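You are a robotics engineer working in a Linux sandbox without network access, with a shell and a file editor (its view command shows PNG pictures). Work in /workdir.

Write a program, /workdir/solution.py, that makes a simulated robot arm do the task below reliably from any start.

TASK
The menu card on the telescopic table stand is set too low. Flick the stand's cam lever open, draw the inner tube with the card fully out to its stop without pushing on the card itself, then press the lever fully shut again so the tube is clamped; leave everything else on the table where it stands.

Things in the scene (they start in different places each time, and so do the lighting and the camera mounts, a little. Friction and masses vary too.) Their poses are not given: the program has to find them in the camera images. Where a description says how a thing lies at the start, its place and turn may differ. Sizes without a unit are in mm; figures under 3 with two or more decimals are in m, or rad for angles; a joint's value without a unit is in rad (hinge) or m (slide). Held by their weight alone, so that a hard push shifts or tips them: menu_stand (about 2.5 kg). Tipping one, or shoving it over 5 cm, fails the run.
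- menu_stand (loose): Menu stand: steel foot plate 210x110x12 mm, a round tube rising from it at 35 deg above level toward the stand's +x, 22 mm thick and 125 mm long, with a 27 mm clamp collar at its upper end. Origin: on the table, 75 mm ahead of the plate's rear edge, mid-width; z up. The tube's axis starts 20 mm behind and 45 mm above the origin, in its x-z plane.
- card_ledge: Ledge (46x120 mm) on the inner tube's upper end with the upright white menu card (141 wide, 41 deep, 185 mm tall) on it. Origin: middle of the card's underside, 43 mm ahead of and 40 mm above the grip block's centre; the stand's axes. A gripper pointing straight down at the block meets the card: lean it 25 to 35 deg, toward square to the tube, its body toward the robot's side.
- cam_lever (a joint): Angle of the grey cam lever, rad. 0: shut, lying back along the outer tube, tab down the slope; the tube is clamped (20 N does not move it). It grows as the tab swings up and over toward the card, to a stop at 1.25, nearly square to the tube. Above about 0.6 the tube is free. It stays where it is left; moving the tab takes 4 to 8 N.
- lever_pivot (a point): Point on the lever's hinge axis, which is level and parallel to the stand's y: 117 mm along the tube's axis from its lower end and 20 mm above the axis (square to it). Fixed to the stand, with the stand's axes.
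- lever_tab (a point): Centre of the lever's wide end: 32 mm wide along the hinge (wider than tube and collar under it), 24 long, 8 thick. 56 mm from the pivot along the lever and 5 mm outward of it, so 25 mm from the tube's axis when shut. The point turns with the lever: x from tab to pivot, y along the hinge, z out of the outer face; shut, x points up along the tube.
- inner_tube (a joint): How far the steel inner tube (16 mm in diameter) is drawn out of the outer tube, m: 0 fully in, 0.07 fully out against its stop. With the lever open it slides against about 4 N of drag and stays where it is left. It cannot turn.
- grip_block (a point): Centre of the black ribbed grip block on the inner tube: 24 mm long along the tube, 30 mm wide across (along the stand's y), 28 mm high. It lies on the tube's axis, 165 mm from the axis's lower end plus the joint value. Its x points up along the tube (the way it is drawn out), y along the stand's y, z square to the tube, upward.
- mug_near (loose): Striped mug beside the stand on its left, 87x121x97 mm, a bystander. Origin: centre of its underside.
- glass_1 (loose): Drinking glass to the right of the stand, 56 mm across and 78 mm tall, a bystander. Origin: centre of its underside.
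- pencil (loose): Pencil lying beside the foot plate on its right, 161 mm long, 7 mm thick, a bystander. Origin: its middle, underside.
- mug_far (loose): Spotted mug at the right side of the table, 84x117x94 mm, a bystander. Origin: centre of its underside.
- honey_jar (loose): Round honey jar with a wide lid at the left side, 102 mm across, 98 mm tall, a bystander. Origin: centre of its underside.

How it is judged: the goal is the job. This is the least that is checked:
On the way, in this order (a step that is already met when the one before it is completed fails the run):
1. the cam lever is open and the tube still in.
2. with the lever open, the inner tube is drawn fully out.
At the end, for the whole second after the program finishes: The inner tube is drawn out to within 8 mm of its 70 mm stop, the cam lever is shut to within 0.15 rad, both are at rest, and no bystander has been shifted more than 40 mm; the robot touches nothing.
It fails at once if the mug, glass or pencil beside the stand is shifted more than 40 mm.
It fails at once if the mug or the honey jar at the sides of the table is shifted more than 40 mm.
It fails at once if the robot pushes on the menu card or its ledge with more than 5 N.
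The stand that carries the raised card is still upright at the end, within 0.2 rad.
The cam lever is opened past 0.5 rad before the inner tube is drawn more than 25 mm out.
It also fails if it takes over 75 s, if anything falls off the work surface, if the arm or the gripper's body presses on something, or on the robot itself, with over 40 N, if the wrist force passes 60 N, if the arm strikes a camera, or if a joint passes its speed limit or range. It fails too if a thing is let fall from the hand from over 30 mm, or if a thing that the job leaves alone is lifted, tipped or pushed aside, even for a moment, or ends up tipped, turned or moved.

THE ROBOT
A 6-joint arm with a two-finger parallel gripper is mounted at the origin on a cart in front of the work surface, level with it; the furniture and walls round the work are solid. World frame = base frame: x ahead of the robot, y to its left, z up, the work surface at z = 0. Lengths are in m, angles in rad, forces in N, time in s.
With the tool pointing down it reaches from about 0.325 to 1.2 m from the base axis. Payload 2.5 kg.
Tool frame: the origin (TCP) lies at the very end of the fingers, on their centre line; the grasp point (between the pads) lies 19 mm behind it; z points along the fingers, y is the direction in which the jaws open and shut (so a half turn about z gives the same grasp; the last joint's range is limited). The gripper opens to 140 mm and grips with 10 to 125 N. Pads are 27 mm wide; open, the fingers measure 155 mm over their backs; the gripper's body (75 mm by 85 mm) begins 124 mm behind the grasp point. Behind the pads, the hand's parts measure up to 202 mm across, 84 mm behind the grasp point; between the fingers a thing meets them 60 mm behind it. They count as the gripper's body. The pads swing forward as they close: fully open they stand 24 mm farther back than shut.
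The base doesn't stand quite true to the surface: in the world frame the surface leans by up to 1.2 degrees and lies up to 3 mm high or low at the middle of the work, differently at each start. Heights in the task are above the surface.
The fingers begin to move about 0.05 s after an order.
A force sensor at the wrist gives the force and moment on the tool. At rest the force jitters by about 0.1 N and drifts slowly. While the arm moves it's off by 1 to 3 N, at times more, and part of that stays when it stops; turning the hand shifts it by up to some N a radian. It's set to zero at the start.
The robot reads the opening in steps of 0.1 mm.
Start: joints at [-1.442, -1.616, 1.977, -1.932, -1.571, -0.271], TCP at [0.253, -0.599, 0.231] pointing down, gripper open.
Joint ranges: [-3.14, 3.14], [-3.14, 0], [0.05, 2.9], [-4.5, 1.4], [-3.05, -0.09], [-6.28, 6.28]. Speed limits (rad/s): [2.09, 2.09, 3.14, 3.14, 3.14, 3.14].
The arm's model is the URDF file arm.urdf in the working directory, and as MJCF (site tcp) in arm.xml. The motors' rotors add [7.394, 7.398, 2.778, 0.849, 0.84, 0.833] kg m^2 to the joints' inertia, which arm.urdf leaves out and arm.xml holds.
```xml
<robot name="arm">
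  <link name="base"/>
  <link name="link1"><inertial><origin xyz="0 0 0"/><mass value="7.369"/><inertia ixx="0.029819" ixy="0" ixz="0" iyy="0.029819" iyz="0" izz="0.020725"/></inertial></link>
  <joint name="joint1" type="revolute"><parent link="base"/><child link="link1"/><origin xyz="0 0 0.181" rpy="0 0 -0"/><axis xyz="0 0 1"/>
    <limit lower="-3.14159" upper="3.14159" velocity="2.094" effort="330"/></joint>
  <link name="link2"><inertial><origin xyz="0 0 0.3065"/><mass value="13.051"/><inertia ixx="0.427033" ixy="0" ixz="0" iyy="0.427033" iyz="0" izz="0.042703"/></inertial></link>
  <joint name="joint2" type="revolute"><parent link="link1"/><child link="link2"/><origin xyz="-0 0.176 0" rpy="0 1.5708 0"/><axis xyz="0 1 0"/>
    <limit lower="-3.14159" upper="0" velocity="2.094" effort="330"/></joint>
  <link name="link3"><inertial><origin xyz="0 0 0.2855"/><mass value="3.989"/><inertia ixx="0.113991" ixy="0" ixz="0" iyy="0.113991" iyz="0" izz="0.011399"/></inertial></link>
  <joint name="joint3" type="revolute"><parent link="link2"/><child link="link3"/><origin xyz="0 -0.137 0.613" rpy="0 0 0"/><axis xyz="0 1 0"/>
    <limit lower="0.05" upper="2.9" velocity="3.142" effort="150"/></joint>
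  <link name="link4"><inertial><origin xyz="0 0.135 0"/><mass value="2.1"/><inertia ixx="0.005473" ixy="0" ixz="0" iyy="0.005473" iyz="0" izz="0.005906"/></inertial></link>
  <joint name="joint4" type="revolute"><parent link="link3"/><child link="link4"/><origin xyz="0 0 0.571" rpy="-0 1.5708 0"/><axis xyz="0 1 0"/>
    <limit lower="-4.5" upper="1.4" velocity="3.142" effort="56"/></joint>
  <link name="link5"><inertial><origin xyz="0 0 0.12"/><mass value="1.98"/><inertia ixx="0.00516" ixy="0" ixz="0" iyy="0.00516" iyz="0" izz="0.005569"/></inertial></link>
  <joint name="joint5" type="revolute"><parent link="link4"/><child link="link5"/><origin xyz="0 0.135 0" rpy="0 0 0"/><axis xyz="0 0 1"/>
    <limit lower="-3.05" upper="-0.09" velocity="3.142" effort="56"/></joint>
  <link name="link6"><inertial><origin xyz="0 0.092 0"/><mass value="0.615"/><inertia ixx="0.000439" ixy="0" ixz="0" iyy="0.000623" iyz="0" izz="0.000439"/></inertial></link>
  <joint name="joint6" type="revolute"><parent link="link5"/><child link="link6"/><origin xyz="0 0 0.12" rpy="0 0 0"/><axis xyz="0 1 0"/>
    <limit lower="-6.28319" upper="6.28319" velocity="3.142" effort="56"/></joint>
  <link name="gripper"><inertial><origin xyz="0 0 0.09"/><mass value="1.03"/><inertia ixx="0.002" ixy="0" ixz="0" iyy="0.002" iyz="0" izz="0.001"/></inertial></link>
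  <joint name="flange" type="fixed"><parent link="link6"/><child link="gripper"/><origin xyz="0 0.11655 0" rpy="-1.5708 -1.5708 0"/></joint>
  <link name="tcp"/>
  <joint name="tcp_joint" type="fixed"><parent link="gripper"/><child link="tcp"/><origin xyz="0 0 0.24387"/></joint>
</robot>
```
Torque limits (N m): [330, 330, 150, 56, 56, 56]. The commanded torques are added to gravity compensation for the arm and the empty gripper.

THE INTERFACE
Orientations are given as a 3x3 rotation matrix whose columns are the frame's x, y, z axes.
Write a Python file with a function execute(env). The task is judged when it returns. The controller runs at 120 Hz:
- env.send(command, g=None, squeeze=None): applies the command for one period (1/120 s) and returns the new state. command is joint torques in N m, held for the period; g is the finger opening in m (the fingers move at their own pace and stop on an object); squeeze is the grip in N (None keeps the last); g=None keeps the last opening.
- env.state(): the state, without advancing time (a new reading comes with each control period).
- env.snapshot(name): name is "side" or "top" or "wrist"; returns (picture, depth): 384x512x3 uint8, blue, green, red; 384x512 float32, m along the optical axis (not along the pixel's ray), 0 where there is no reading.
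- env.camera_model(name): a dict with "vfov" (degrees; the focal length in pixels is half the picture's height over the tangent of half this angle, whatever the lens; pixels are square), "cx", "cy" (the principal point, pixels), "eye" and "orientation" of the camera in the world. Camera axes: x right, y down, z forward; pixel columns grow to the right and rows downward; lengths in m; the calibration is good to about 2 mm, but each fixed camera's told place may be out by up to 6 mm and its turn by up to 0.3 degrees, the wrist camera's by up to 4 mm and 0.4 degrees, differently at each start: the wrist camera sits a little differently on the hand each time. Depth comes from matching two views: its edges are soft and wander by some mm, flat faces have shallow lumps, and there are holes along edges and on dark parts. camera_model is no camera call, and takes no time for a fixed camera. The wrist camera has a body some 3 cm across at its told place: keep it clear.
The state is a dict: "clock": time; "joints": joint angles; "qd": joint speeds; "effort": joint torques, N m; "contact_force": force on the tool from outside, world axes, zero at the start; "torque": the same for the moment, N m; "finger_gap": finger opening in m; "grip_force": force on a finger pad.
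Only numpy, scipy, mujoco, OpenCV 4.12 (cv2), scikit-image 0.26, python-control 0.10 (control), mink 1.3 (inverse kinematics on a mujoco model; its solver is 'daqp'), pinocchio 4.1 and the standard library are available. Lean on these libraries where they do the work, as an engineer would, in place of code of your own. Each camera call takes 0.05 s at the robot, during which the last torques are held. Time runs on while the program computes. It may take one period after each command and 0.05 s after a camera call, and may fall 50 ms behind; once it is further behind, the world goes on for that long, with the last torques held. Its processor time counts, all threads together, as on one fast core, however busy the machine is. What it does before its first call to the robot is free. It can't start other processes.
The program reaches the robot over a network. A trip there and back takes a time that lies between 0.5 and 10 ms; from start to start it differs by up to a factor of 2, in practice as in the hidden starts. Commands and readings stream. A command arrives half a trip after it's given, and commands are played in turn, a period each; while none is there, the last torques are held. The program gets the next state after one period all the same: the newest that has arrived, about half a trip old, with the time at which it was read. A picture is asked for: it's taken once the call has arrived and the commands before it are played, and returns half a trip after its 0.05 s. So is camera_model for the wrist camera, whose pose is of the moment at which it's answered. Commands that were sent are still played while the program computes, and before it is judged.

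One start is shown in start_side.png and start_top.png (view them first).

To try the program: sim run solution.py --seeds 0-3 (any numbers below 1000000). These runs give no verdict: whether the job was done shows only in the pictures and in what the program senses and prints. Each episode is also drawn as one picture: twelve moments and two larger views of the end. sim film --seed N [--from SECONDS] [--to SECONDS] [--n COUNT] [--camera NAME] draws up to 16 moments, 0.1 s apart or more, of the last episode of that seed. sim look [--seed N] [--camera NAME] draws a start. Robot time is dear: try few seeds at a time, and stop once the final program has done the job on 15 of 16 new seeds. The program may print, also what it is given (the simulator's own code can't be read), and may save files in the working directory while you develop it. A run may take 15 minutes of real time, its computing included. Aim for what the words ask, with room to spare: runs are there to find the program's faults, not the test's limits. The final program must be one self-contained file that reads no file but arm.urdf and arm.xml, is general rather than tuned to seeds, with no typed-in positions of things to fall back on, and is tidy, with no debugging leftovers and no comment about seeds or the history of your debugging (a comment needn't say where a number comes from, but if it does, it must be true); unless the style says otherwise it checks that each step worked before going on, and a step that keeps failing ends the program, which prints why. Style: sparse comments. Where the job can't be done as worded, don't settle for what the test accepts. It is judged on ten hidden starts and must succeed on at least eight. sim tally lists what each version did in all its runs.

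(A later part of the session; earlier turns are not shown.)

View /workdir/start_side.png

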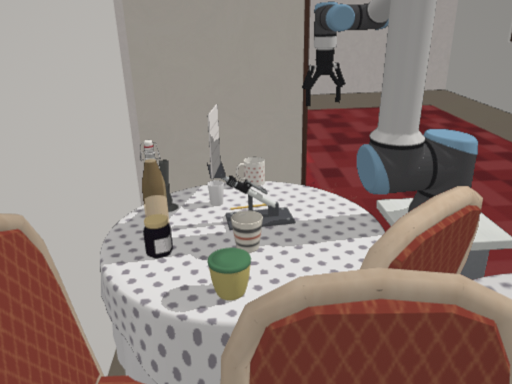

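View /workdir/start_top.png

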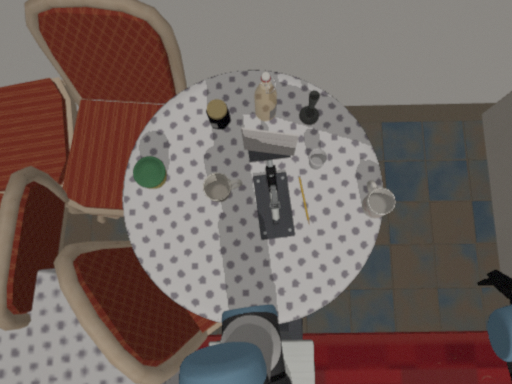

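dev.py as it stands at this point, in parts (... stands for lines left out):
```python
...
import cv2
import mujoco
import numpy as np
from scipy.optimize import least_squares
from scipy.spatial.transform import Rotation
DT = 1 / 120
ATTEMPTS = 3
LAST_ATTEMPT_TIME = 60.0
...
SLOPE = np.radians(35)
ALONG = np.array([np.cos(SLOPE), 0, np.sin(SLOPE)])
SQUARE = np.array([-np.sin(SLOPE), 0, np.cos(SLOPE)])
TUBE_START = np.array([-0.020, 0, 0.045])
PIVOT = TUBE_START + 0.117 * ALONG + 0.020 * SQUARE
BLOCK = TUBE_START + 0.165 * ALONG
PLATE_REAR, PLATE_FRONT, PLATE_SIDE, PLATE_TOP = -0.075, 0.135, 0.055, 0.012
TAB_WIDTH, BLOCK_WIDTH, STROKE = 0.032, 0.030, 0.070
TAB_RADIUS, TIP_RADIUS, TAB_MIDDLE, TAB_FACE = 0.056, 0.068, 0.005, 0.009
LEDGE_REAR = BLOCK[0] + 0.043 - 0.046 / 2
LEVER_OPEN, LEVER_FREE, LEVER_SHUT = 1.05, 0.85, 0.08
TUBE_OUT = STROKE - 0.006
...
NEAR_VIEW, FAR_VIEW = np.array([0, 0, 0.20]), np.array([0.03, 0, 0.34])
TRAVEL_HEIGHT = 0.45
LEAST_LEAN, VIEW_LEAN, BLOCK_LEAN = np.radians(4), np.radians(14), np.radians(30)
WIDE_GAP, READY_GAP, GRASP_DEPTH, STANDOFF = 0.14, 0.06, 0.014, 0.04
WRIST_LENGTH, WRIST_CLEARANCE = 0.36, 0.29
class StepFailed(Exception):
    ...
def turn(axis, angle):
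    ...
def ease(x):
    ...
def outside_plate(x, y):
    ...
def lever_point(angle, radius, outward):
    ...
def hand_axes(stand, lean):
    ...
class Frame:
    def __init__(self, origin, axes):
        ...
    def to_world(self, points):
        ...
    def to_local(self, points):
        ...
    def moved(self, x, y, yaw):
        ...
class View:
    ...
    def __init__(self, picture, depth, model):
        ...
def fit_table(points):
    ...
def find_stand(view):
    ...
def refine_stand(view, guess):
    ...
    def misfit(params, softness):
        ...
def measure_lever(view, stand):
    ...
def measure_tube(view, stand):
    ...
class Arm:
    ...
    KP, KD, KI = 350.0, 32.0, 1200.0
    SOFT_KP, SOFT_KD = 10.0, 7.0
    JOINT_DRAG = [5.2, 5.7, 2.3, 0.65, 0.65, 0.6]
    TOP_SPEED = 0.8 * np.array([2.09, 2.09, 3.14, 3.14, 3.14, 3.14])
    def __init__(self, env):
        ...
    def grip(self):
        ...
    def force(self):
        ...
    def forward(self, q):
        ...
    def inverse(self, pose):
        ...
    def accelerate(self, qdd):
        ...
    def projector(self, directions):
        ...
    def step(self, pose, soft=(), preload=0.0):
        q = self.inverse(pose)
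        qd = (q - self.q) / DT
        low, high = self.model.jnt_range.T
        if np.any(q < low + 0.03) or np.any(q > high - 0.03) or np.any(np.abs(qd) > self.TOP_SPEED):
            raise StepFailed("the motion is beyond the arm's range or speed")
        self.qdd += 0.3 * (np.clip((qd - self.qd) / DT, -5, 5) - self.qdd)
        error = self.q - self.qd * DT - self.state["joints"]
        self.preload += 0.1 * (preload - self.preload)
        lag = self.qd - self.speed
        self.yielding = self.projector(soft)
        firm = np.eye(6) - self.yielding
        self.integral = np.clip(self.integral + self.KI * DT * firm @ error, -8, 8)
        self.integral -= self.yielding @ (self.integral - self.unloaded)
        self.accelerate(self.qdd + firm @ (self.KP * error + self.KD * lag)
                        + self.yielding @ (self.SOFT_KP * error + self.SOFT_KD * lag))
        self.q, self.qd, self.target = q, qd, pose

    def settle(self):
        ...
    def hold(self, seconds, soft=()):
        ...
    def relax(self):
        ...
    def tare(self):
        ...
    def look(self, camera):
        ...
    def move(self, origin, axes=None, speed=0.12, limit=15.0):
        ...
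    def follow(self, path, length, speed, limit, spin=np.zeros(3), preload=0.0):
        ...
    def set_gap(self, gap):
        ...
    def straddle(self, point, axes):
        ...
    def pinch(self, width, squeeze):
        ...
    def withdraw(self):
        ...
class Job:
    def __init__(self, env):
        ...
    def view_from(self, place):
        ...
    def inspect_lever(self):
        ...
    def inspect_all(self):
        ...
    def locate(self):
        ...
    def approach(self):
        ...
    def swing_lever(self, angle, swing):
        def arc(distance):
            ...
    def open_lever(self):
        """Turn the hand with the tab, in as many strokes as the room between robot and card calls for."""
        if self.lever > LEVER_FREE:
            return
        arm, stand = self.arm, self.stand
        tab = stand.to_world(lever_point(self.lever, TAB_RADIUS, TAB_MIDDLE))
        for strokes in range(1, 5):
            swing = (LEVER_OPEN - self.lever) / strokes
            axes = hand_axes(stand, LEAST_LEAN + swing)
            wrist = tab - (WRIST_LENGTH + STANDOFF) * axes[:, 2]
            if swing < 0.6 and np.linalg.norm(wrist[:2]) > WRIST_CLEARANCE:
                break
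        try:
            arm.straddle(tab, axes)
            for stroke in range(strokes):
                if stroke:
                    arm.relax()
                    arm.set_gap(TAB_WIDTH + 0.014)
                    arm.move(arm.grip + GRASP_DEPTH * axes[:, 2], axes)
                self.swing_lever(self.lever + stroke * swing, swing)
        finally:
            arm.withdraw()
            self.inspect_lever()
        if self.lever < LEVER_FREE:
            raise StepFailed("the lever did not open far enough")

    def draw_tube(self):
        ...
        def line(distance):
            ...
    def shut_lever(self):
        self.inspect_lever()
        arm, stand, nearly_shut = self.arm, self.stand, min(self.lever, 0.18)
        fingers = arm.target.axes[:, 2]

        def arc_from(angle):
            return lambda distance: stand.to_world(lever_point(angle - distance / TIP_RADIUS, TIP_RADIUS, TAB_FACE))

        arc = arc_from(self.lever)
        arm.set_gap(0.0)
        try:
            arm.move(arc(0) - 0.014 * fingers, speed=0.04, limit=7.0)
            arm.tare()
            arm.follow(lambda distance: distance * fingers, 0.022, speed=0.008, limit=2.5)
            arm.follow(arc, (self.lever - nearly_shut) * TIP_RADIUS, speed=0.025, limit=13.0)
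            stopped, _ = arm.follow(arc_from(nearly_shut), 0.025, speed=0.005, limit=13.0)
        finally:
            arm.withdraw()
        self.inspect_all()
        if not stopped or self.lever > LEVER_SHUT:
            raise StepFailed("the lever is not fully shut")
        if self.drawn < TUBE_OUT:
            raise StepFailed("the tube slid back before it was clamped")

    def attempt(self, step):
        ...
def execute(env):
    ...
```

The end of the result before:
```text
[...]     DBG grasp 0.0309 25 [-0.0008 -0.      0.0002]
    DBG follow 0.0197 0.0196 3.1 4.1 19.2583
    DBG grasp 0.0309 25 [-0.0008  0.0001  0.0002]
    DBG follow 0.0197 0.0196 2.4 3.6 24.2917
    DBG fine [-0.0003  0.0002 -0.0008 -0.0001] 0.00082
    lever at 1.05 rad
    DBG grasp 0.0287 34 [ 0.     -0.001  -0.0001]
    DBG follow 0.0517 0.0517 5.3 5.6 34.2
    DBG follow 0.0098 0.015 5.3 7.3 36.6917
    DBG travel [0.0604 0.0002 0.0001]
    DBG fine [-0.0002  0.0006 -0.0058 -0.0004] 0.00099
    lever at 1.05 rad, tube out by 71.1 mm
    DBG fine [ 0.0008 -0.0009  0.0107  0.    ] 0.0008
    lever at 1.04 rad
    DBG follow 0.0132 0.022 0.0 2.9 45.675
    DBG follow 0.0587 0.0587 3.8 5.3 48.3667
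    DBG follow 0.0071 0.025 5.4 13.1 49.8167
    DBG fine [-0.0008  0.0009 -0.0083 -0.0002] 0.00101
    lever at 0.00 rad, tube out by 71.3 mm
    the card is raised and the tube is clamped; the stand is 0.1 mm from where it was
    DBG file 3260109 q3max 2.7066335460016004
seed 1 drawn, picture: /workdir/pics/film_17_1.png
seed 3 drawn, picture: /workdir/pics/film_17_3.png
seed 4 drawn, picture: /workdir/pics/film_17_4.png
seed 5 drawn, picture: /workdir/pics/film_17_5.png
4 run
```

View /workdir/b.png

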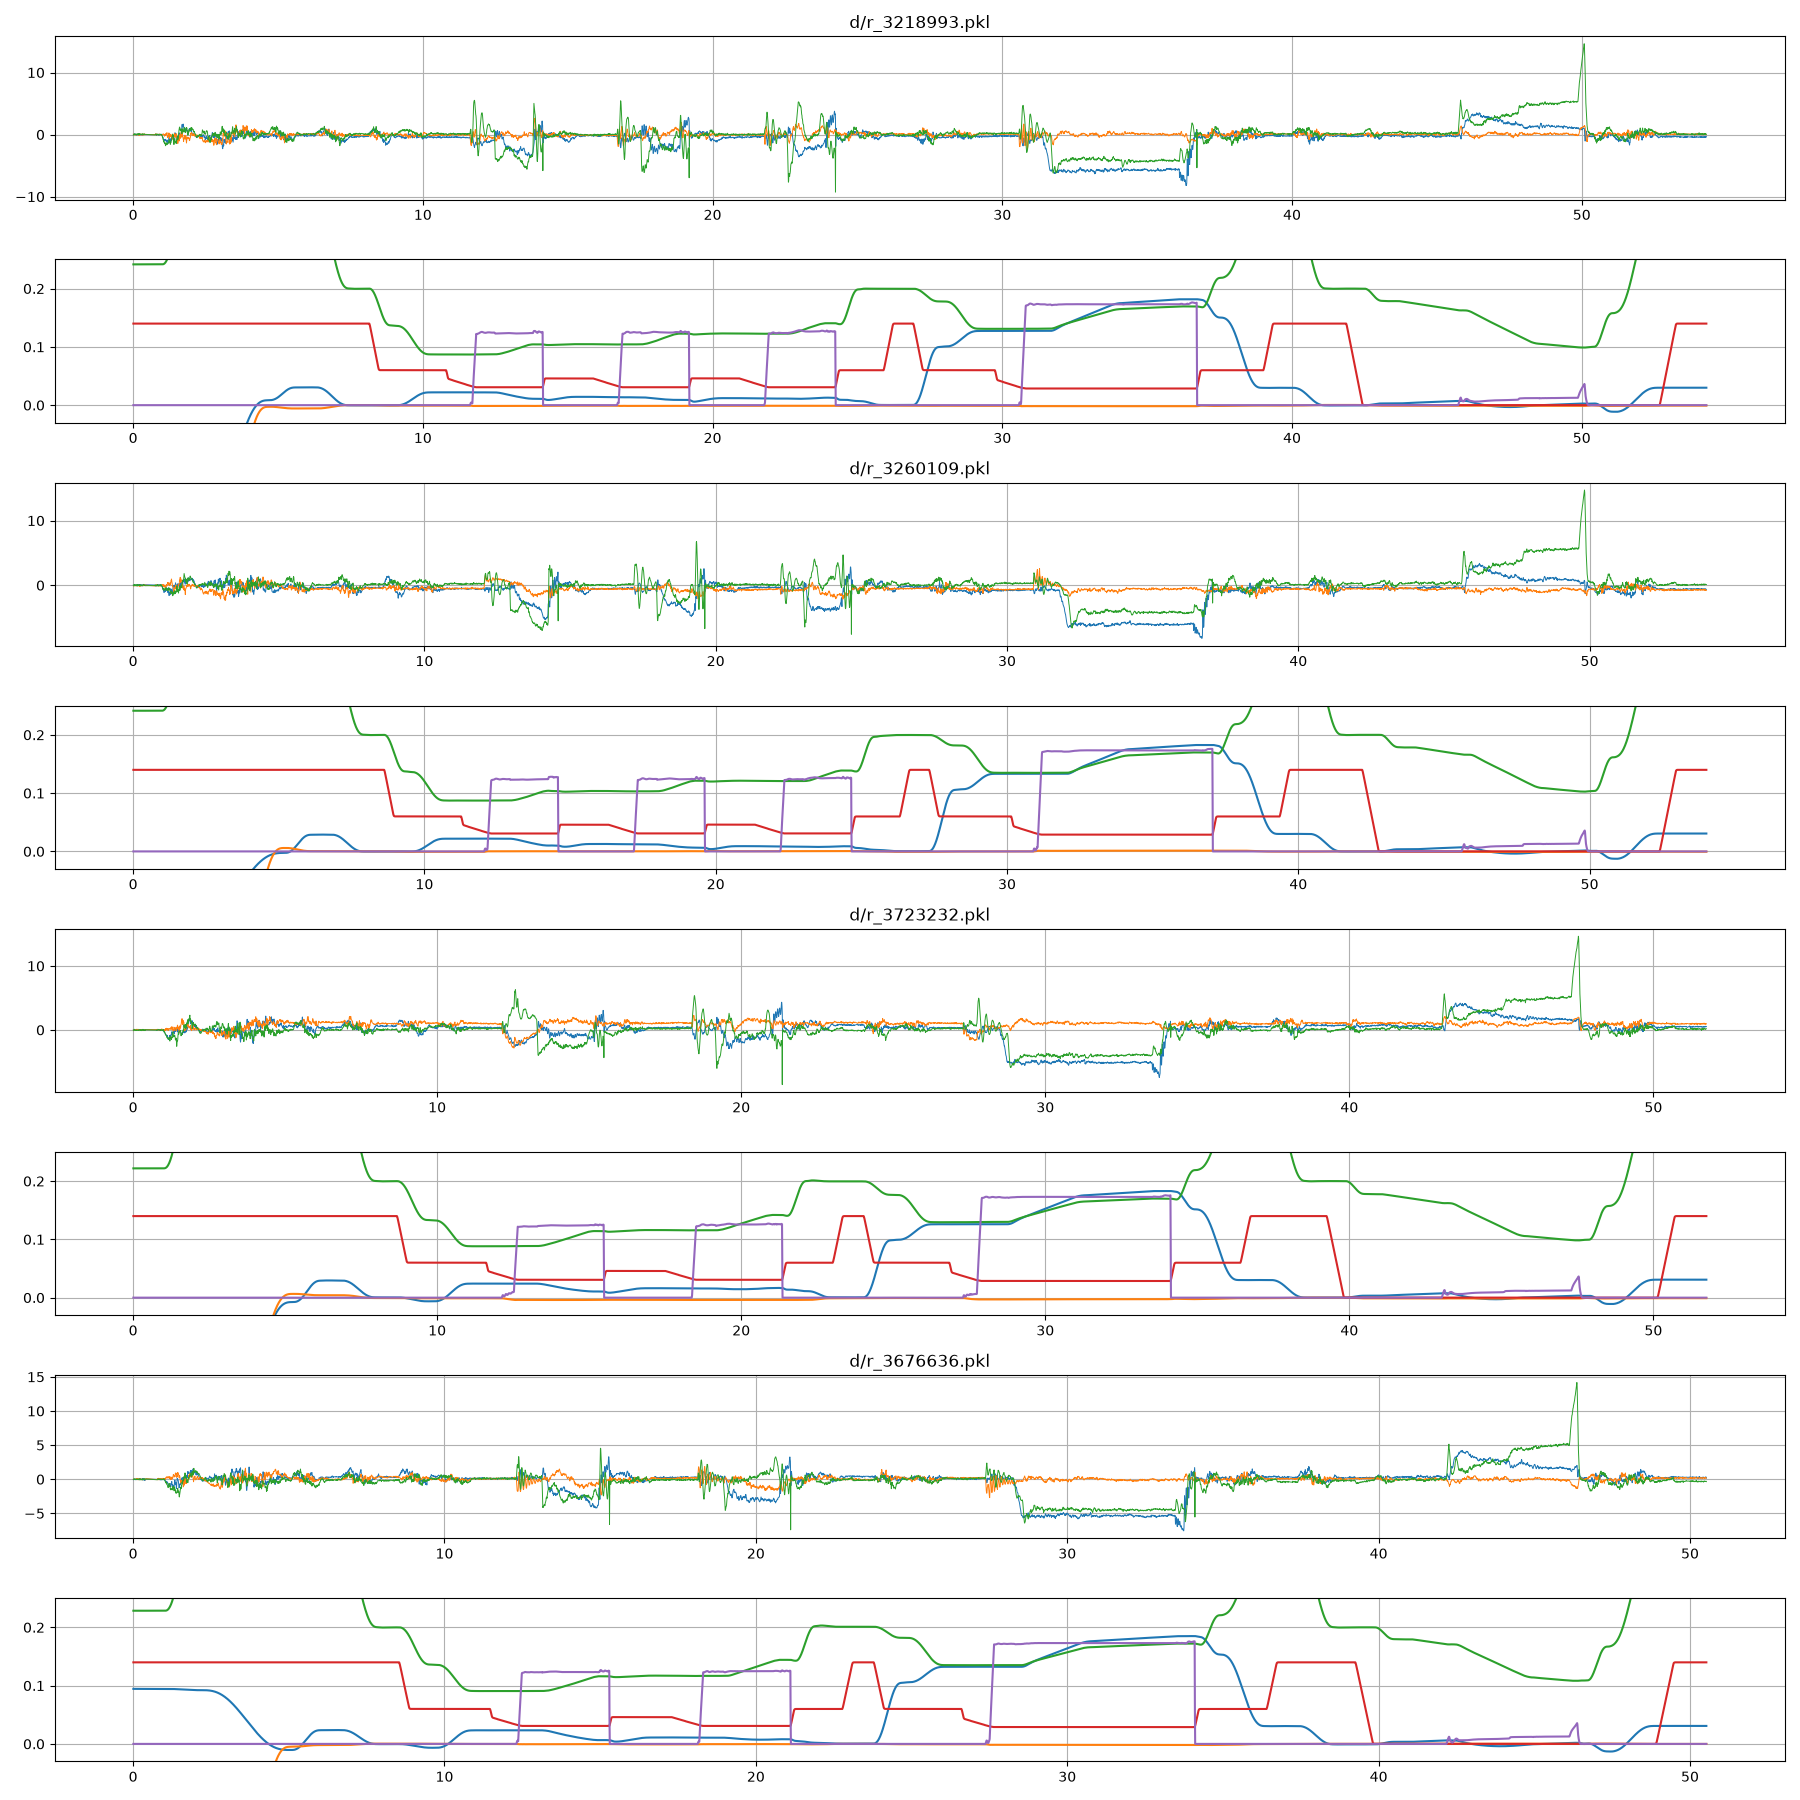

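```bash
cd /workdir; sed -i 's/arc(0) - 0.014 \* fingers/arc(0) - 0.018 * fingers/; s/distance \* fingers, 0.022/distance * fingers, 0.028/' dev.py
python3 - <<'E'
s=open('dev.py').read()
s=s.replace('''        self.q, self.qd, self.target = q, qd, pose
''','''        self.q, self.qd, self.target = q, qd, pose
''').replace('''        arm, stand, nearly_shut = self.arm, self.stand, min(self.lever, 0.18)
''','''        arm, stand = self.arm, self.stand
        nearly_shut = min(self.lever, 0.18)
''')
open('solution.py','w').write(''.join(l for l in s.splitlines(True) if 'DBG' not in l))
E
cat solution.py; sim run solution.py --seeds 100-103
```

```text
"""Raise the menu card: open the stand's cam lever, draw the tube out, press the lever shut."""
import cv2
import mujoco
import numpy as np
from scipy.optimize import least_squares
from scipy.spatial.transform import Rotation

DT = 1 / 120
ATTEMPTS = 3
LAST_ATTEMPT_TIME = 60.0

# The stand, in its own frame.
SLOPE = np.radians(35)
ALONG = np.array([np.cos(SLOPE), 0, np.sin(SLOPE)])
SQUARE = np.array([-np.sin(SLOPE), 0, np.cos(SLOPE)])
TUBE_START = np.array([-0.020, 0, 0.045])
PIVOT = TUBE_START + 0.117 * ALONG + 0.020 * SQUARE
BLOCK = TUBE_START + 0.165 * ALONG
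PLATE_REAR, PLATE_FRONT, PLATE_SIDE, PLATE_TOP = -0.075, 0.135, 0.055, 0.012
TAB_WIDTH, BLOCK_WIDTH, STROKE = 0.032, 0.030, 0.070
TAB_RADIUS, TIP_RADIUS, TAB_MIDDLE, TAB_FACE = 0.056, 0.068, 0.005, 0.009
LEDGE_REAR = BLOCK[0] + 0.043 - 0.046 / 2
LEVER_OPEN, LEVER_FREE, LEVER_SHUT = 1.05, 0.85, 0.08
TUBE_OUT = STROKE - 0.006

# The hand, relative to the stand.
NEAR_VIEW, FAR_VIEW = np.array([0, 0, 0.20]), np.array([0.03, 0, 0.34])
TRAVEL_HEIGHT = 0.45
LEAST_LEAN, VIEW_LEAN, BLOCK_LEAN = np.radians(4), np.radians(14), np.radians(30)
WIDE_GAP, READY_GAP, GRASP_DEPTH, STANDOFF = 0.14, 0.06, 0.014, 0.04
WRIST_LENGTH, WRIST_CLEARANCE = 0.36, 0.29


class StepFailed(Exception):
    pass


def turn(axis, angle):
    return Rotation.from_euler(axis, angle).as_matrix()


def ease(x):
    x = np.clip(x, 0, 1)
    return x**3 * (10 - 15 * x + 6 * x * x)


def outside_plate(x, y):
    return np.maximum.reduce([PLATE_REAR - x, x - PLATE_FRONT, np.abs(y) - PLATE_SIDE])


def lever_point(angle, radius, outward):
    return PIVOT + turn("y", angle) @ (outward * SQUARE - radius * ALONG)


def hand_axes(stand, lean):
    """Jaws across the stand, camera toward the card, body leaning back by `lean`."""
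    return stand.axes @ turn("y", -lean) @ np.diag([1.0, -1, -1])


class Frame:
    def __init__(self, origin, axes):
        self.origin, self.axes = np.asarray(origin), np.asarray(axes)

    def to_world(self, points):
        return points @ self.axes.T + self.origin

    def to_local(self, points):
        return (points - self.origin) @ self.axes

    def moved(self, x, y, yaw):
        return Frame(self.to_world(np.array([x, y, 0])), self.axes @ turn("z", yaw))


class View:
    """A picture as world points with their grey levels."""

    def __init__(self, picture, depth, model):
        focal = depth.shape[0] / 2 / np.tan(np.radians(model["vfov"]) / 2)
        rows, cols = np.nonzero(depth)
        rays = np.c_[(cols - model["cx"]) / focal, (rows - model["cy"]) / focal, np.ones(len(rows))]
        self.points = Frame(model["eye"], model["orientation"]).to_world(rays * depth[rows, cols, None])
        self.grey = cv2.cvtColor(picture, cv2.COLOR_BGR2GRAY)[rows, cols]


def fit_table(points):
    points = points[(np.abs(points[:, 2]) < 0.03) & (points[:, 0] > 0.25)][::7]
    if len(points) < 200:
        raise StepFailed("the table is not in view")
    design = np.c_[points[:, :2], np.ones(len(points))]
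    plane = np.array([0, 0, np.median(points[:, 2])])
    for band in (0.015, 0.008, 0.005, 0.004, 0.003):
        near = np.abs(design @ plane - points[:, 2]) < band
        plane = np.linalg.lstsq(design[near], points[near, 2], rcond=None)[0]
    tilt = Rotation.align_vectors([[-plane[0], -plane[1], 1]], [[0, 0, 1]])[0]
    return Frame([0, 0, plane[2]], tilt.as_matrix())


def find_stand(view):
    """Match a plan of the stand (dark plate, sloping tube, tall card) at every place and heading."""
    table = fit_table(view.points)
    points = table.to_local(view.points)
    above = points[:, 2] > -0.014
    points, height, grey = points[above], points[above, 2], view.grey[above]
    low = height < 0.026
    dark = grey < 0.6 * np.median(grey[low])
    layers = [low * (2.0 * dark - 1), (height > 0.05) & (height < 0.11),
              (height > 0.11) & (height < 0.17), (height > 0.17) & (height < 0.38)]
    cell = 0.005
    bins = [np.arange(0.1, 1.2, cell), np.arange(-0.6, 0.6, cell)]
    count = np.maximum(np.histogram2d(*points[:, :2].T, bins)[0], 1)
    plan = np.dstack([np.histogram2d(*points[:, :2].T, bins, weights=1.0 * w)[0] / count for w in layers])
    east, north = np.mgrid[-40:41, -40:41] * cell
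    matches = []
    for yaw in np.radians(np.arange(-180, 180, 4)):
        x = east * np.cos(yaw) + north * np.sin(yaw)
        y = np.abs(north * np.cos(yaw) - east * np.sin(yaw))
        outside = outside_plate(x, y)
        template = np.dstack([((outside < 0) & (y > 0.018)) - 0.5 * ((outside > 0) & (outside < 0.012)),
                              (y < 0.012) & (x > -0.02) & (x < 0.03),
                              (y < 0.012) & (x > 0.03) & (x < 0.13),
                              0.5 * ((y < 0.07) & (x > 0.135) & (x < 0.18))]).astype(np.float32)
        score = cv2.matchTemplate(plan.astype(np.float32), template, cv2.TM_CCORR) / np.abs(template).sum()
        i, j = np.unravel_index(score.argmax(), score.shape)
        matches.append((score[i, j], bins[0][i + 40] + cell / 2, bins[1][j + 40] + cell / 2, yaw))
    score, *pose = max(matches)
    if score < 0.35:
        raise StepFailed("the stand was not found in the top picture")
    return table.moved(*pose)


def refine_stand(view, guess):
    """Fit the step that the foot plate's rim makes in a close depth picture."""
    x, y, _ = guess.to_local(view.points).T
    outside = outside_plate(x, y)
    table = fit_table(view.points[(outside > 0.02) & (outside < 0.16)])
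    heading = guess.axes[:, 0] @ table.axes
    stand = table.moved(*table.to_local(guess.origin)[:2], np.arctan2(heading[1], heading[0]))
    points = view.points[np.abs(outside) < 0.025][::3]
    points = points[np.abs(stand.to_local(points)[:, 2]) < 0.02]
    if len(points) < 1000:
        raise StepFailed("the foot plate is not in the wrist camera's view")

    def misfit(params, softness):
        x, y, z = stand.moved(*params[:3]).to_local(points).T
        return z - PLATE_TOP / 2 * (1 - np.tanh((outside_plate(x, y) - params[3]) / softness))

    params = np.zeros(4)
    for softness in (0.008, 0.003):
        fit = least_squares(misfit, params, args=(softness,), loss="soft_l1", f_scale=0.002,
                            x_scale=[0.01, 0.01, 0.1, 0.01], ftol=1e-4, max_nfev=15)
        params = fit.x
    if np.abs(fit.fun).mean() > 0.0025:
        raise StepFailed("the wrist camera's picture does not match the foot plate")
    return stand.moved(*params[:3])


def measure_lever(view, stand):
    points = stand.to_local(view.points) - PIVOT
    back, up = -points @ ALONG, points @ SQUARE
    radius = np.hypot(back, up)
    tab = (np.abs(points[:, 1]) < 0.011) & (np.abs(radius - TAB_RADIUS) < 0.008) & (up > 0) & (back > 0)
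    if tab.sum() < 30:
        raise StepFailed("the lever's tab cannot be seen")
    return np.median(np.arctan2(up[tab], back[tab]) - np.arcsin(TAB_FACE / radius[tab]))


def measure_tube(view, stand):
    x, y, z = stand.to_local(view.points).T
    ledge = (np.abs(np.abs(y) - 0.04) < 0.012) & (x > 0.11) & (x < 0.23) & (z > 0.16) & (z < 0.24)
    if ledge.sum() < 30:
        raise StepFailed("the card's ledge cannot be seen")
    return (np.percentile(x[ledge], 3) - LEDGE_REAR) / ALONG[0]


class Arm:
    """Joint servo that follows a stream of tool poses and can go soft along chosen directions."""

    KP, KD, KI = 350.0, 32.0, 1200.0
    SOFT_KP, SOFT_KD = 10.0, 7.0
    JOINT_DRAG = [5.2, 5.7, 2.3, 0.65, 0.65, 0.6]
    TOP_SPEED = 0.8 * np.array([2.09, 2.09, 3.14, 3.14, 3.14, 3.14])

    def __init__(self, env):
        self.model = mujoco.MjModel.from_xml_path("arm.xml")
        self.model.opt.gravity[:] = 0
        self.model.dof_damping[:] = self.JOINT_DRAG
        self.data = mujoco.MjData(self.model)
        self.env = env
        self.state = env.state()
        self.q = self.state["joints"].copy()
        self.qd, self.qdd, self.speed, self.integral, self.unloaded = np.zeros((5, 6))
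        self.jacobian, self.yielding = np.zeros((2, 6, 6))
        self.reading, self.zero, self.preload = np.zeros((3, 3))
        self.target = self.forward(self.q)
        self.gap, self.squeeze = WIDE_GAP, 20.0

    @property
    def grip(self):
        return self.target.origin - GRASP_DEPTH * self.target.axes[:, 2]

    @property
    def force(self):
        return self.reading - self.zero

    def forward(self, q):
        self.data.qpos[:] = q
        mujoco.mj_kinematics(self.model, self.data)
        return Frame(self.data.site_xpos[0].copy(), self.data.site_xmat[0].reshape(3, 3).copy())

    def inverse(self, pose):
        q, jacobian = self.q, self.jacobian
        for _ in range(2):
            now = self.forward(q)
            mujoco.mj_comPos(self.model, self.data)
            mujoco.mj_jacSite(self.model, self.data, jacobian[:3], jacobian[3:], 0)
            twist = Rotation.from_matrix(pose.axes @ now.axes.T).as_rotvec()
            q = q + np.linalg.solve(jacobian, np.r_[pose.origin - now.origin, twist])
        return q

    def accelerate(self, qdd):
        self.data.qpos[:], self.data.qvel[:], self.data.qacc[:] = self.q, self.qd, qdd + self.integral
        mujoco.mj_inverse(self.model, self.data)
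        torque = self.data.qfrc_inverse + self.preload @ self.jacobian[:3]
        before = self.state
        self.state = self.env.send(torque, g=self.gap, squeeze=self.squeeze)
        # Speeds are predicted and gently corrected: raw ones would feed the arm's resonance.
        self.speed += qdd * DT
        periods = round((self.state["clock"] - before["clock"]) / DT)
        if periods:
            self.speed += 0.35 * ((self.state["joints"] - before["joints"]) / (periods * DT) - self.speed)
        self.reading += 0.25 * (self.state["contact_force"] - self.reading)

    def projector(self, directions):
        """Picks out the joint accelerations that push the tool along the given world directions."""
        if len(directions) == 0:
            return np.zeros((6, 6))
        motions = np.array([np.linalg.solve(self.jacobian, np.r_[d, 0, 0, 0]) for d in directions])
        momenta = np.zeros_like(motions)
        for momentum, motion in zip(momenta, motions):
            mujoco.mj_mulM(self.model, self.data, momentum, motion)
        return motions.T @ np.linalg.solve(momenta @ motions.T, momenta)

    def step(self, pose, soft=(), preload=0.0):
        q = self.inverse(pose)
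        qd = (q - self.q) / DT
        low, high = self.model.jnt_range.T
        if np.any(q < low + 0.03) or np.any(q > high - 0.03) or np.any(np.abs(qd) > self.TOP_SPEED):
            raise StepFailed("the motion is beyond the arm's range or speed")
        self.qdd += 0.3 * (np.clip((qd - self.qd) / DT, -5, 5) - self.qdd)
        error = self.q - self.qd * DT - self.state["joints"]
        self.preload += 0.1 * (preload - self.preload)
        lag = self.qd - self.speed
        self.yielding = self.projector(soft)
        firm = np.eye(6) - self.yielding
        self.integral = np.clip(self.integral + self.KI * DT * firm @ error, -8, 8)
        self.integral -= self.yielding @ (self.integral - self.unloaded)
        self.accelerate(self.qdd + firm @ (self.KP * error + self.KD * lag)
                        + self.yielding @ (self.SOFT_KP * error + self.SOFT_KD * lag))
        self.q, self.qd, self.target = q, qd, pose

    def settle(self):
        """Take the place that the hand has yielded to as its target."""
        self.q = self.q + self.yielding @ (self.state["joints"] - self.q)
        self.target = self.forward(self.q)

    def hold(self, seconds, soft=()):
        for _ in range(round(seconds / DT)):
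            self.step(self.target, soft)

    def relax(self):
        self.hold(0.3, soft=np.eye(3))
        self.settle()

    def tare(self):
        self.hold(0.3)
        samples = []
        for _ in range(24):
            self.hold(DT)
            samples.append(np.r_[self.reading, self.integral])
        self.zero, self.unloaded = np.split(np.mean(samples, axis=0), [3])

    def look(self, camera):
        self.hold(0.4)
        model = self.env.camera_model(camera)
        self.accelerate(np.zeros(6))
        shot = self.env.snapshot(camera)
        return View(*shot, model)

    def move(self, origin, axes=None, speed=0.12, limit=15.0):
        start, load = self.target, self.force
        axes = start.axes if axes is None else axes
        twist = Rotation.from_matrix(axes @ start.axes.T).as_rotvec()
        seconds = max(0.7, np.linalg.norm(origin - start.origin) / speed, 0.5 + np.linalg.norm(twist) / 0.6)
        for share in ease(np.linspace(0, 1, round(seconds / DT))):
            self.step(Frame(start.origin + share * (origin - start.origin),
                            Rotation.from_rotvec(share * twist).as_matrix() @ start.axes))
            if np.linalg.norm(self.force - load) > limit:
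                raise StepFailed("the hand met something on its way")

    def follow(self, path, length, speed, limit, spin=np.zeros(3), preload=0.0):
        """Move parallel to path(distance), soft sideways, until the resistance passes `limit`.

        The hand turns about its grip by `spin` per metre and adds the sideways force `preload`.
        Returns whether it was stopped, and the median resistance on the way.
        """
        start, grip = self.target, self.grip
        done, pace, resistances = 0.0, 0.0, [0.0]
        while done < length and resistances[-1] < limit:
            pace = min(speed, pace + 0.06 * DT, 0.002 + np.sqrt(0.1 * (length - done)))
            done += pace * DT
            tangent = path(done + 1e-4) - path(done)
            tangent /= np.linalg.norm(tangent)
            axes = Rotation.from_rotvec(done * spin).as_matrix() @ start.axes
            self.step(Frame(grip + path(done) - path(0) + GRASP_DEPTH * axes[:, 2], axes),
                      soft=[axes[:, 1], np.cross(axes[:, 1], tangent)], preload=preload)
            resistances.append(-self.force @ tangent)
        self.settle()
        return resistances[-1] >= limit, np.median(resistances)

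    def set_gap(self, gap):
        self.gap = gap
        for _ in range(round(2.5 / DT)):
            if abs(self.state["finger_gap"] - gap) < 0.003:
                return
            self.hold(DT)
        raise StepFailed("the fingers are blocked")

    def straddle(self, point, axes):
        self.gap = READY_GAP
        self.move(point - STANDOFF * axes[:, 2], axes)
        self.set_gap(READY_GAP)
        self.hold(0.15)
        self.move(point + GRASP_DEPTH * axes[:, 2], speed=0.045, limit=7.0)

    def pinch(self, width, squeeze):
        """Close slowly, letting the part centre the hand."""
        self.tare()
        self.squeeze = squeeze
        for gap in np.linspace(width + 0.014, width - 0.008, round(1.4 / DT)):
            self.gap = gap
            self.hold(DT, soft=np.eye(3))
        self.gap = 0.0
        self.relax()
        if abs(self.state["finger_gap"] - width) > 0.004:
            raise StepFailed(f"the fingers closed to {self.state['finger_gap']:.3f} m, not {width:.3f} m")

    def withdraw(self):
        self.relax()
        if self.state["finger_gap"] > 0.005:
            self.set_gap(READY_GAP)
        self.move(self.target.origin - 0.06 * self.target.axes[:, 2], limit=np.inf)


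class Job:
    def __init__(self, env):
        self.arm = Arm(env)
        self.stand = None
        self.first_place = None
        self.lever = None
        self.drawn = None

    def view_from(self, place):
        self.arm.move(self.stand.to_world(place), hand_axes(self.stand, VIEW_LEAN))
        self.arm.set_gap(WIDE_GAP)
        view = self.arm.look("wrist")
        self.stand = refine_stand(view, self.stand)
        self.arm.hold(0.15)
        return view

    def inspect_lever(self):
        view = self.view_from(NEAR_VIEW)
        self.lever = measure_lever(view, self.stand)
        print(f"lever at {self.lever:.2f} rad")

    def inspect_all(self):
        view = self.view_from(FAR_VIEW)
        self.drawn = measure_tube(view, self.stand)
        self.lever = measure_lever(view, self.stand)
        print(f"lever at {self.lever:.2f} rad, tube out by {1000 * self.drawn:.1f} mm")

    def locate(self):
        self.stand = find_stand(self.arm.look("top"))

    def approach(self):
        arm = self.arm
        arm.hold(0.2)
        arm.move(np.r_[arm.target.origin[:2], TRAVEL_HEIGHT], speed=0.18)
        arm.move(np.r_[self.stand.origin[:2], TRAVEL_HEIGHT], hand_axes(self.stand, VIEW_LEAN), speed=0.25)
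        self.inspect_all()
        self.first_place = self.stand.origin
        self.inspect_lever()

    def swing_lever(self, angle, swing):
        def arc(distance):
            return self.stand.to_world(lever_point(angle + distance / TAB_RADIUS, TAB_RADIUS, TAB_MIDDLE))

        self.arm.pinch(TAB_WIDTH, squeeze=25.0)
        stopped, _ = self.arm.follow(arc, swing * TAB_RADIUS, speed=0.018, limit=13.0,
                                     spin=self.stand.axes[:, 1] / TAB_RADIUS)
        if stopped:
            raise StepFailed("the lever resists too much")

    def open_lever(self):
        """Turn the hand with the tab, in as many strokes as the room between robot and card calls for."""
        if self.lever > LEVER_FREE:
            return
        arm, stand = self.arm, self.stand
        tab = stand.to_world(lever_point(self.lever, TAB_RADIUS, TAB_MIDDLE))
        for strokes in range(1, 5):
            swing = (LEVER_OPEN - self.lever) / strokes
            axes = hand_axes(stand, LEAST_LEAN + swing)
            wrist = tab - (WRIST_LENGTH + STANDOFF) * axes[:, 2]
            if swing < 0.6 and np.linalg.norm(wrist[:2]) > WRIST_CLEARANCE:
                break
        try:
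            arm.straddle(tab, axes)
            for stroke in range(strokes):
                if stroke:
                    arm.relax()
                    arm.set_gap(TAB_WIDTH + 0.014)
                    arm.move(arm.grip + GRASP_DEPTH * axes[:, 2], axes)
                self.swing_lever(self.lever + stroke * swing, swing)
        finally:
            arm.withdraw()
            self.inspect_lever()
        if self.lever < LEVER_FREE:
            raise StepFailed("the lever did not open far enough")

    def draw_tube(self):
        arm, stand, drawn = self.arm, self.stand, self.drawn

        def line(distance):
            return stand.to_world(BLOCK + distance * ALONG)

        try:
            arm.straddle(line(drawn), hand_axes(stand, BLOCK_LEAN))
            arm.pinch(BLOCK_WIDTH, squeeze=35.0)
            # Pulling square to the tube as well makes the load nearly vertical, so the stand does not slide.
            lift = 4.5 * stand.axes @ SQUARE
            stopped, drag = arm.follow(line, STROKE - 0.005 - drawn, speed=0.025, limit=10.0, preload=lift)
            if not stopped:
                stopped, _ = arm.follow(line, 0.015, speed=0.004, limit=max(drag, 5.0) + 2.0, preload=lift)
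        finally:
            arm.withdraw()
            self.inspect_all()
        if self.drawn < (TUBE_OUT if stopped else STROKE - 0.001):
            raise StepFailed("the tube did not reach its stop")

    def shut_lever(self):
        self.inspect_lever()
        arm, stand = self.arm, self.stand
        nearly_shut = min(self.lever, 0.18)
        fingers = arm.target.axes[:, 2]

        def arc_from(angle):
            return lambda distance: stand.to_world(lever_point(angle - distance / TIP_RADIUS, TIP_RADIUS, TAB_FACE))

        arc = arc_from(self.lever)
        arm.set_gap(0.0)
        try:
            arm.move(arc(0) - 0.018 * fingers, speed=0.04, limit=7.0)
            arm.tare()
            arm.follow(lambda distance: distance * fingers, 0.028, speed=0.008, limit=2.5)
            arm.follow(arc, (self.lever - nearly_shut) * TIP_RADIUS, speed=0.025, limit=13.0)
            stopped, _ = arm.follow(arc_from(nearly_shut), 0.025, speed=0.005, limit=13.0)
        finally:
            arm.withdraw()
        self.inspect_all()
        if not stopped or self.lever > LEVER_SHUT:
            raise StepFailed("the lever is not fully shut")
        if self.drawn < TUBE_OUT:
            raise StepFailed("the tube slid back before it was clamped")

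    def attempt(self, step):
        for _ in range(ATTEMPTS):
            try:
                step()
                return True
            except StepFailed as reason:
                print(f"{step.__name__}: {reason}")
                self.arm.hold(0.2)
            if self.arm.state["clock"] > LAST_ATTEMPT_TIME:
                print("no time is left to try again")
                break
        return False


def execute(env):
    job = Job(env)
    for step in (job.locate, job.approach, job.open_lever, job.draw_tube, job.shut_lever):
        if not job.attempt(step):
            print(f"giving up: {step.__name__} keeps failing")
            break
    else:
        shift = np.linalg.norm(job.stand.origin - job.first_place)
        print(f"the card is raised and the tube is clamped; the stand is {1000 * shift:.1f} mm from where it was")
    job.arm.hold(0.4)
    job.arm.accelerate(np.zeros(6))
seed 100: ran (52.71 s, 0.39 s of it while the program computed)
  peaks (forces smoothed over 0.04 s; joint_speed as a share of its limit): {'wrist_N': 13.16, 'joint_speed': 0.47}
  printed:
    lever at 0.02 rad, tube out by 3.7 mm
    lever at 0.02 rad
    lever at 1.01 rad
    lever at 1.01 rad, tube out by 71.6 mm
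    lever at 1.01 rad
    lever at 0.01 rad, tube out by 72.4 mm
    the card is raised and the tube is clamped; the stand is 0.4 mm from where it was
seed 101: ran (52.61 s, 0.2 s of it while the program computed)
  peaks (forces smoothed over 0.04 s; joint_speed as a share of its limit): {'wrist_N': 13.16, 'joint_speed': 0.41}
  printed:
    lever at -0.02 rad, tube out by 10.7 mm
    lever at 0.01 rad
    lever at 1.02 rad
    lever at 1.02 rad, tube out by 73.1 mm
    lever at 1.03 rad
    lever at -0.00 rad, tube out by 72.7 mm
    the card is raised and the tube is clamped; the stand is 0.7 mm from where it was
seed 102: ran (55.43 s, 0.42 s of it while the program computed)
  peaks (forces smoothed over 0.04 s; joint_speed as a share of its limit): {'wrist_N': 13.49, 'joint_speed': 0.48}
  printed:
    lever at -0.01 rad, tube out by 14.1 mm
    lever at 0.00 rad
    lever at 1.03 rad
    lever at 1.03 rad, tube out by 72.1 mm
    lever at 1.03 rad
    lever at -0.02 rad, tube out by 72.2 mm
    the card is raised and the tube is clamped; the stand is 0.6 mm from where it was
seed 103: ran (53.88 s, 0.33 s of it while the program computed)
  peaks (forces smoothed over 0.04 s; joint_speed as a share of its limit): {'wrist_N': 13.42, 'joint_speed': 0.35}
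  printed:
    lever at -0.00 rad, tube out by 5.1 mm
    lever at 0.00 rad
    lever at 1.02 rad
    lever at 1.02 rad, tube out by 70.0 mm
    lever at 1.02 rad
    lever at -0.00 rad, tube out by 71.1 mm
    the card is raised and the tube is clamped; the stand is 0.7 mm from where it was
seed 100 drawn, picture: /workdir/pics/film_21_100.png
seed 101 drawn, picture: /workdir/pics/film_21_101.png
seed 102 drawn, picture: /workdir/pics/film_21_102.png
seed 103 drawn, picture: /workdir/pics/film_21_103.png
4 run
```

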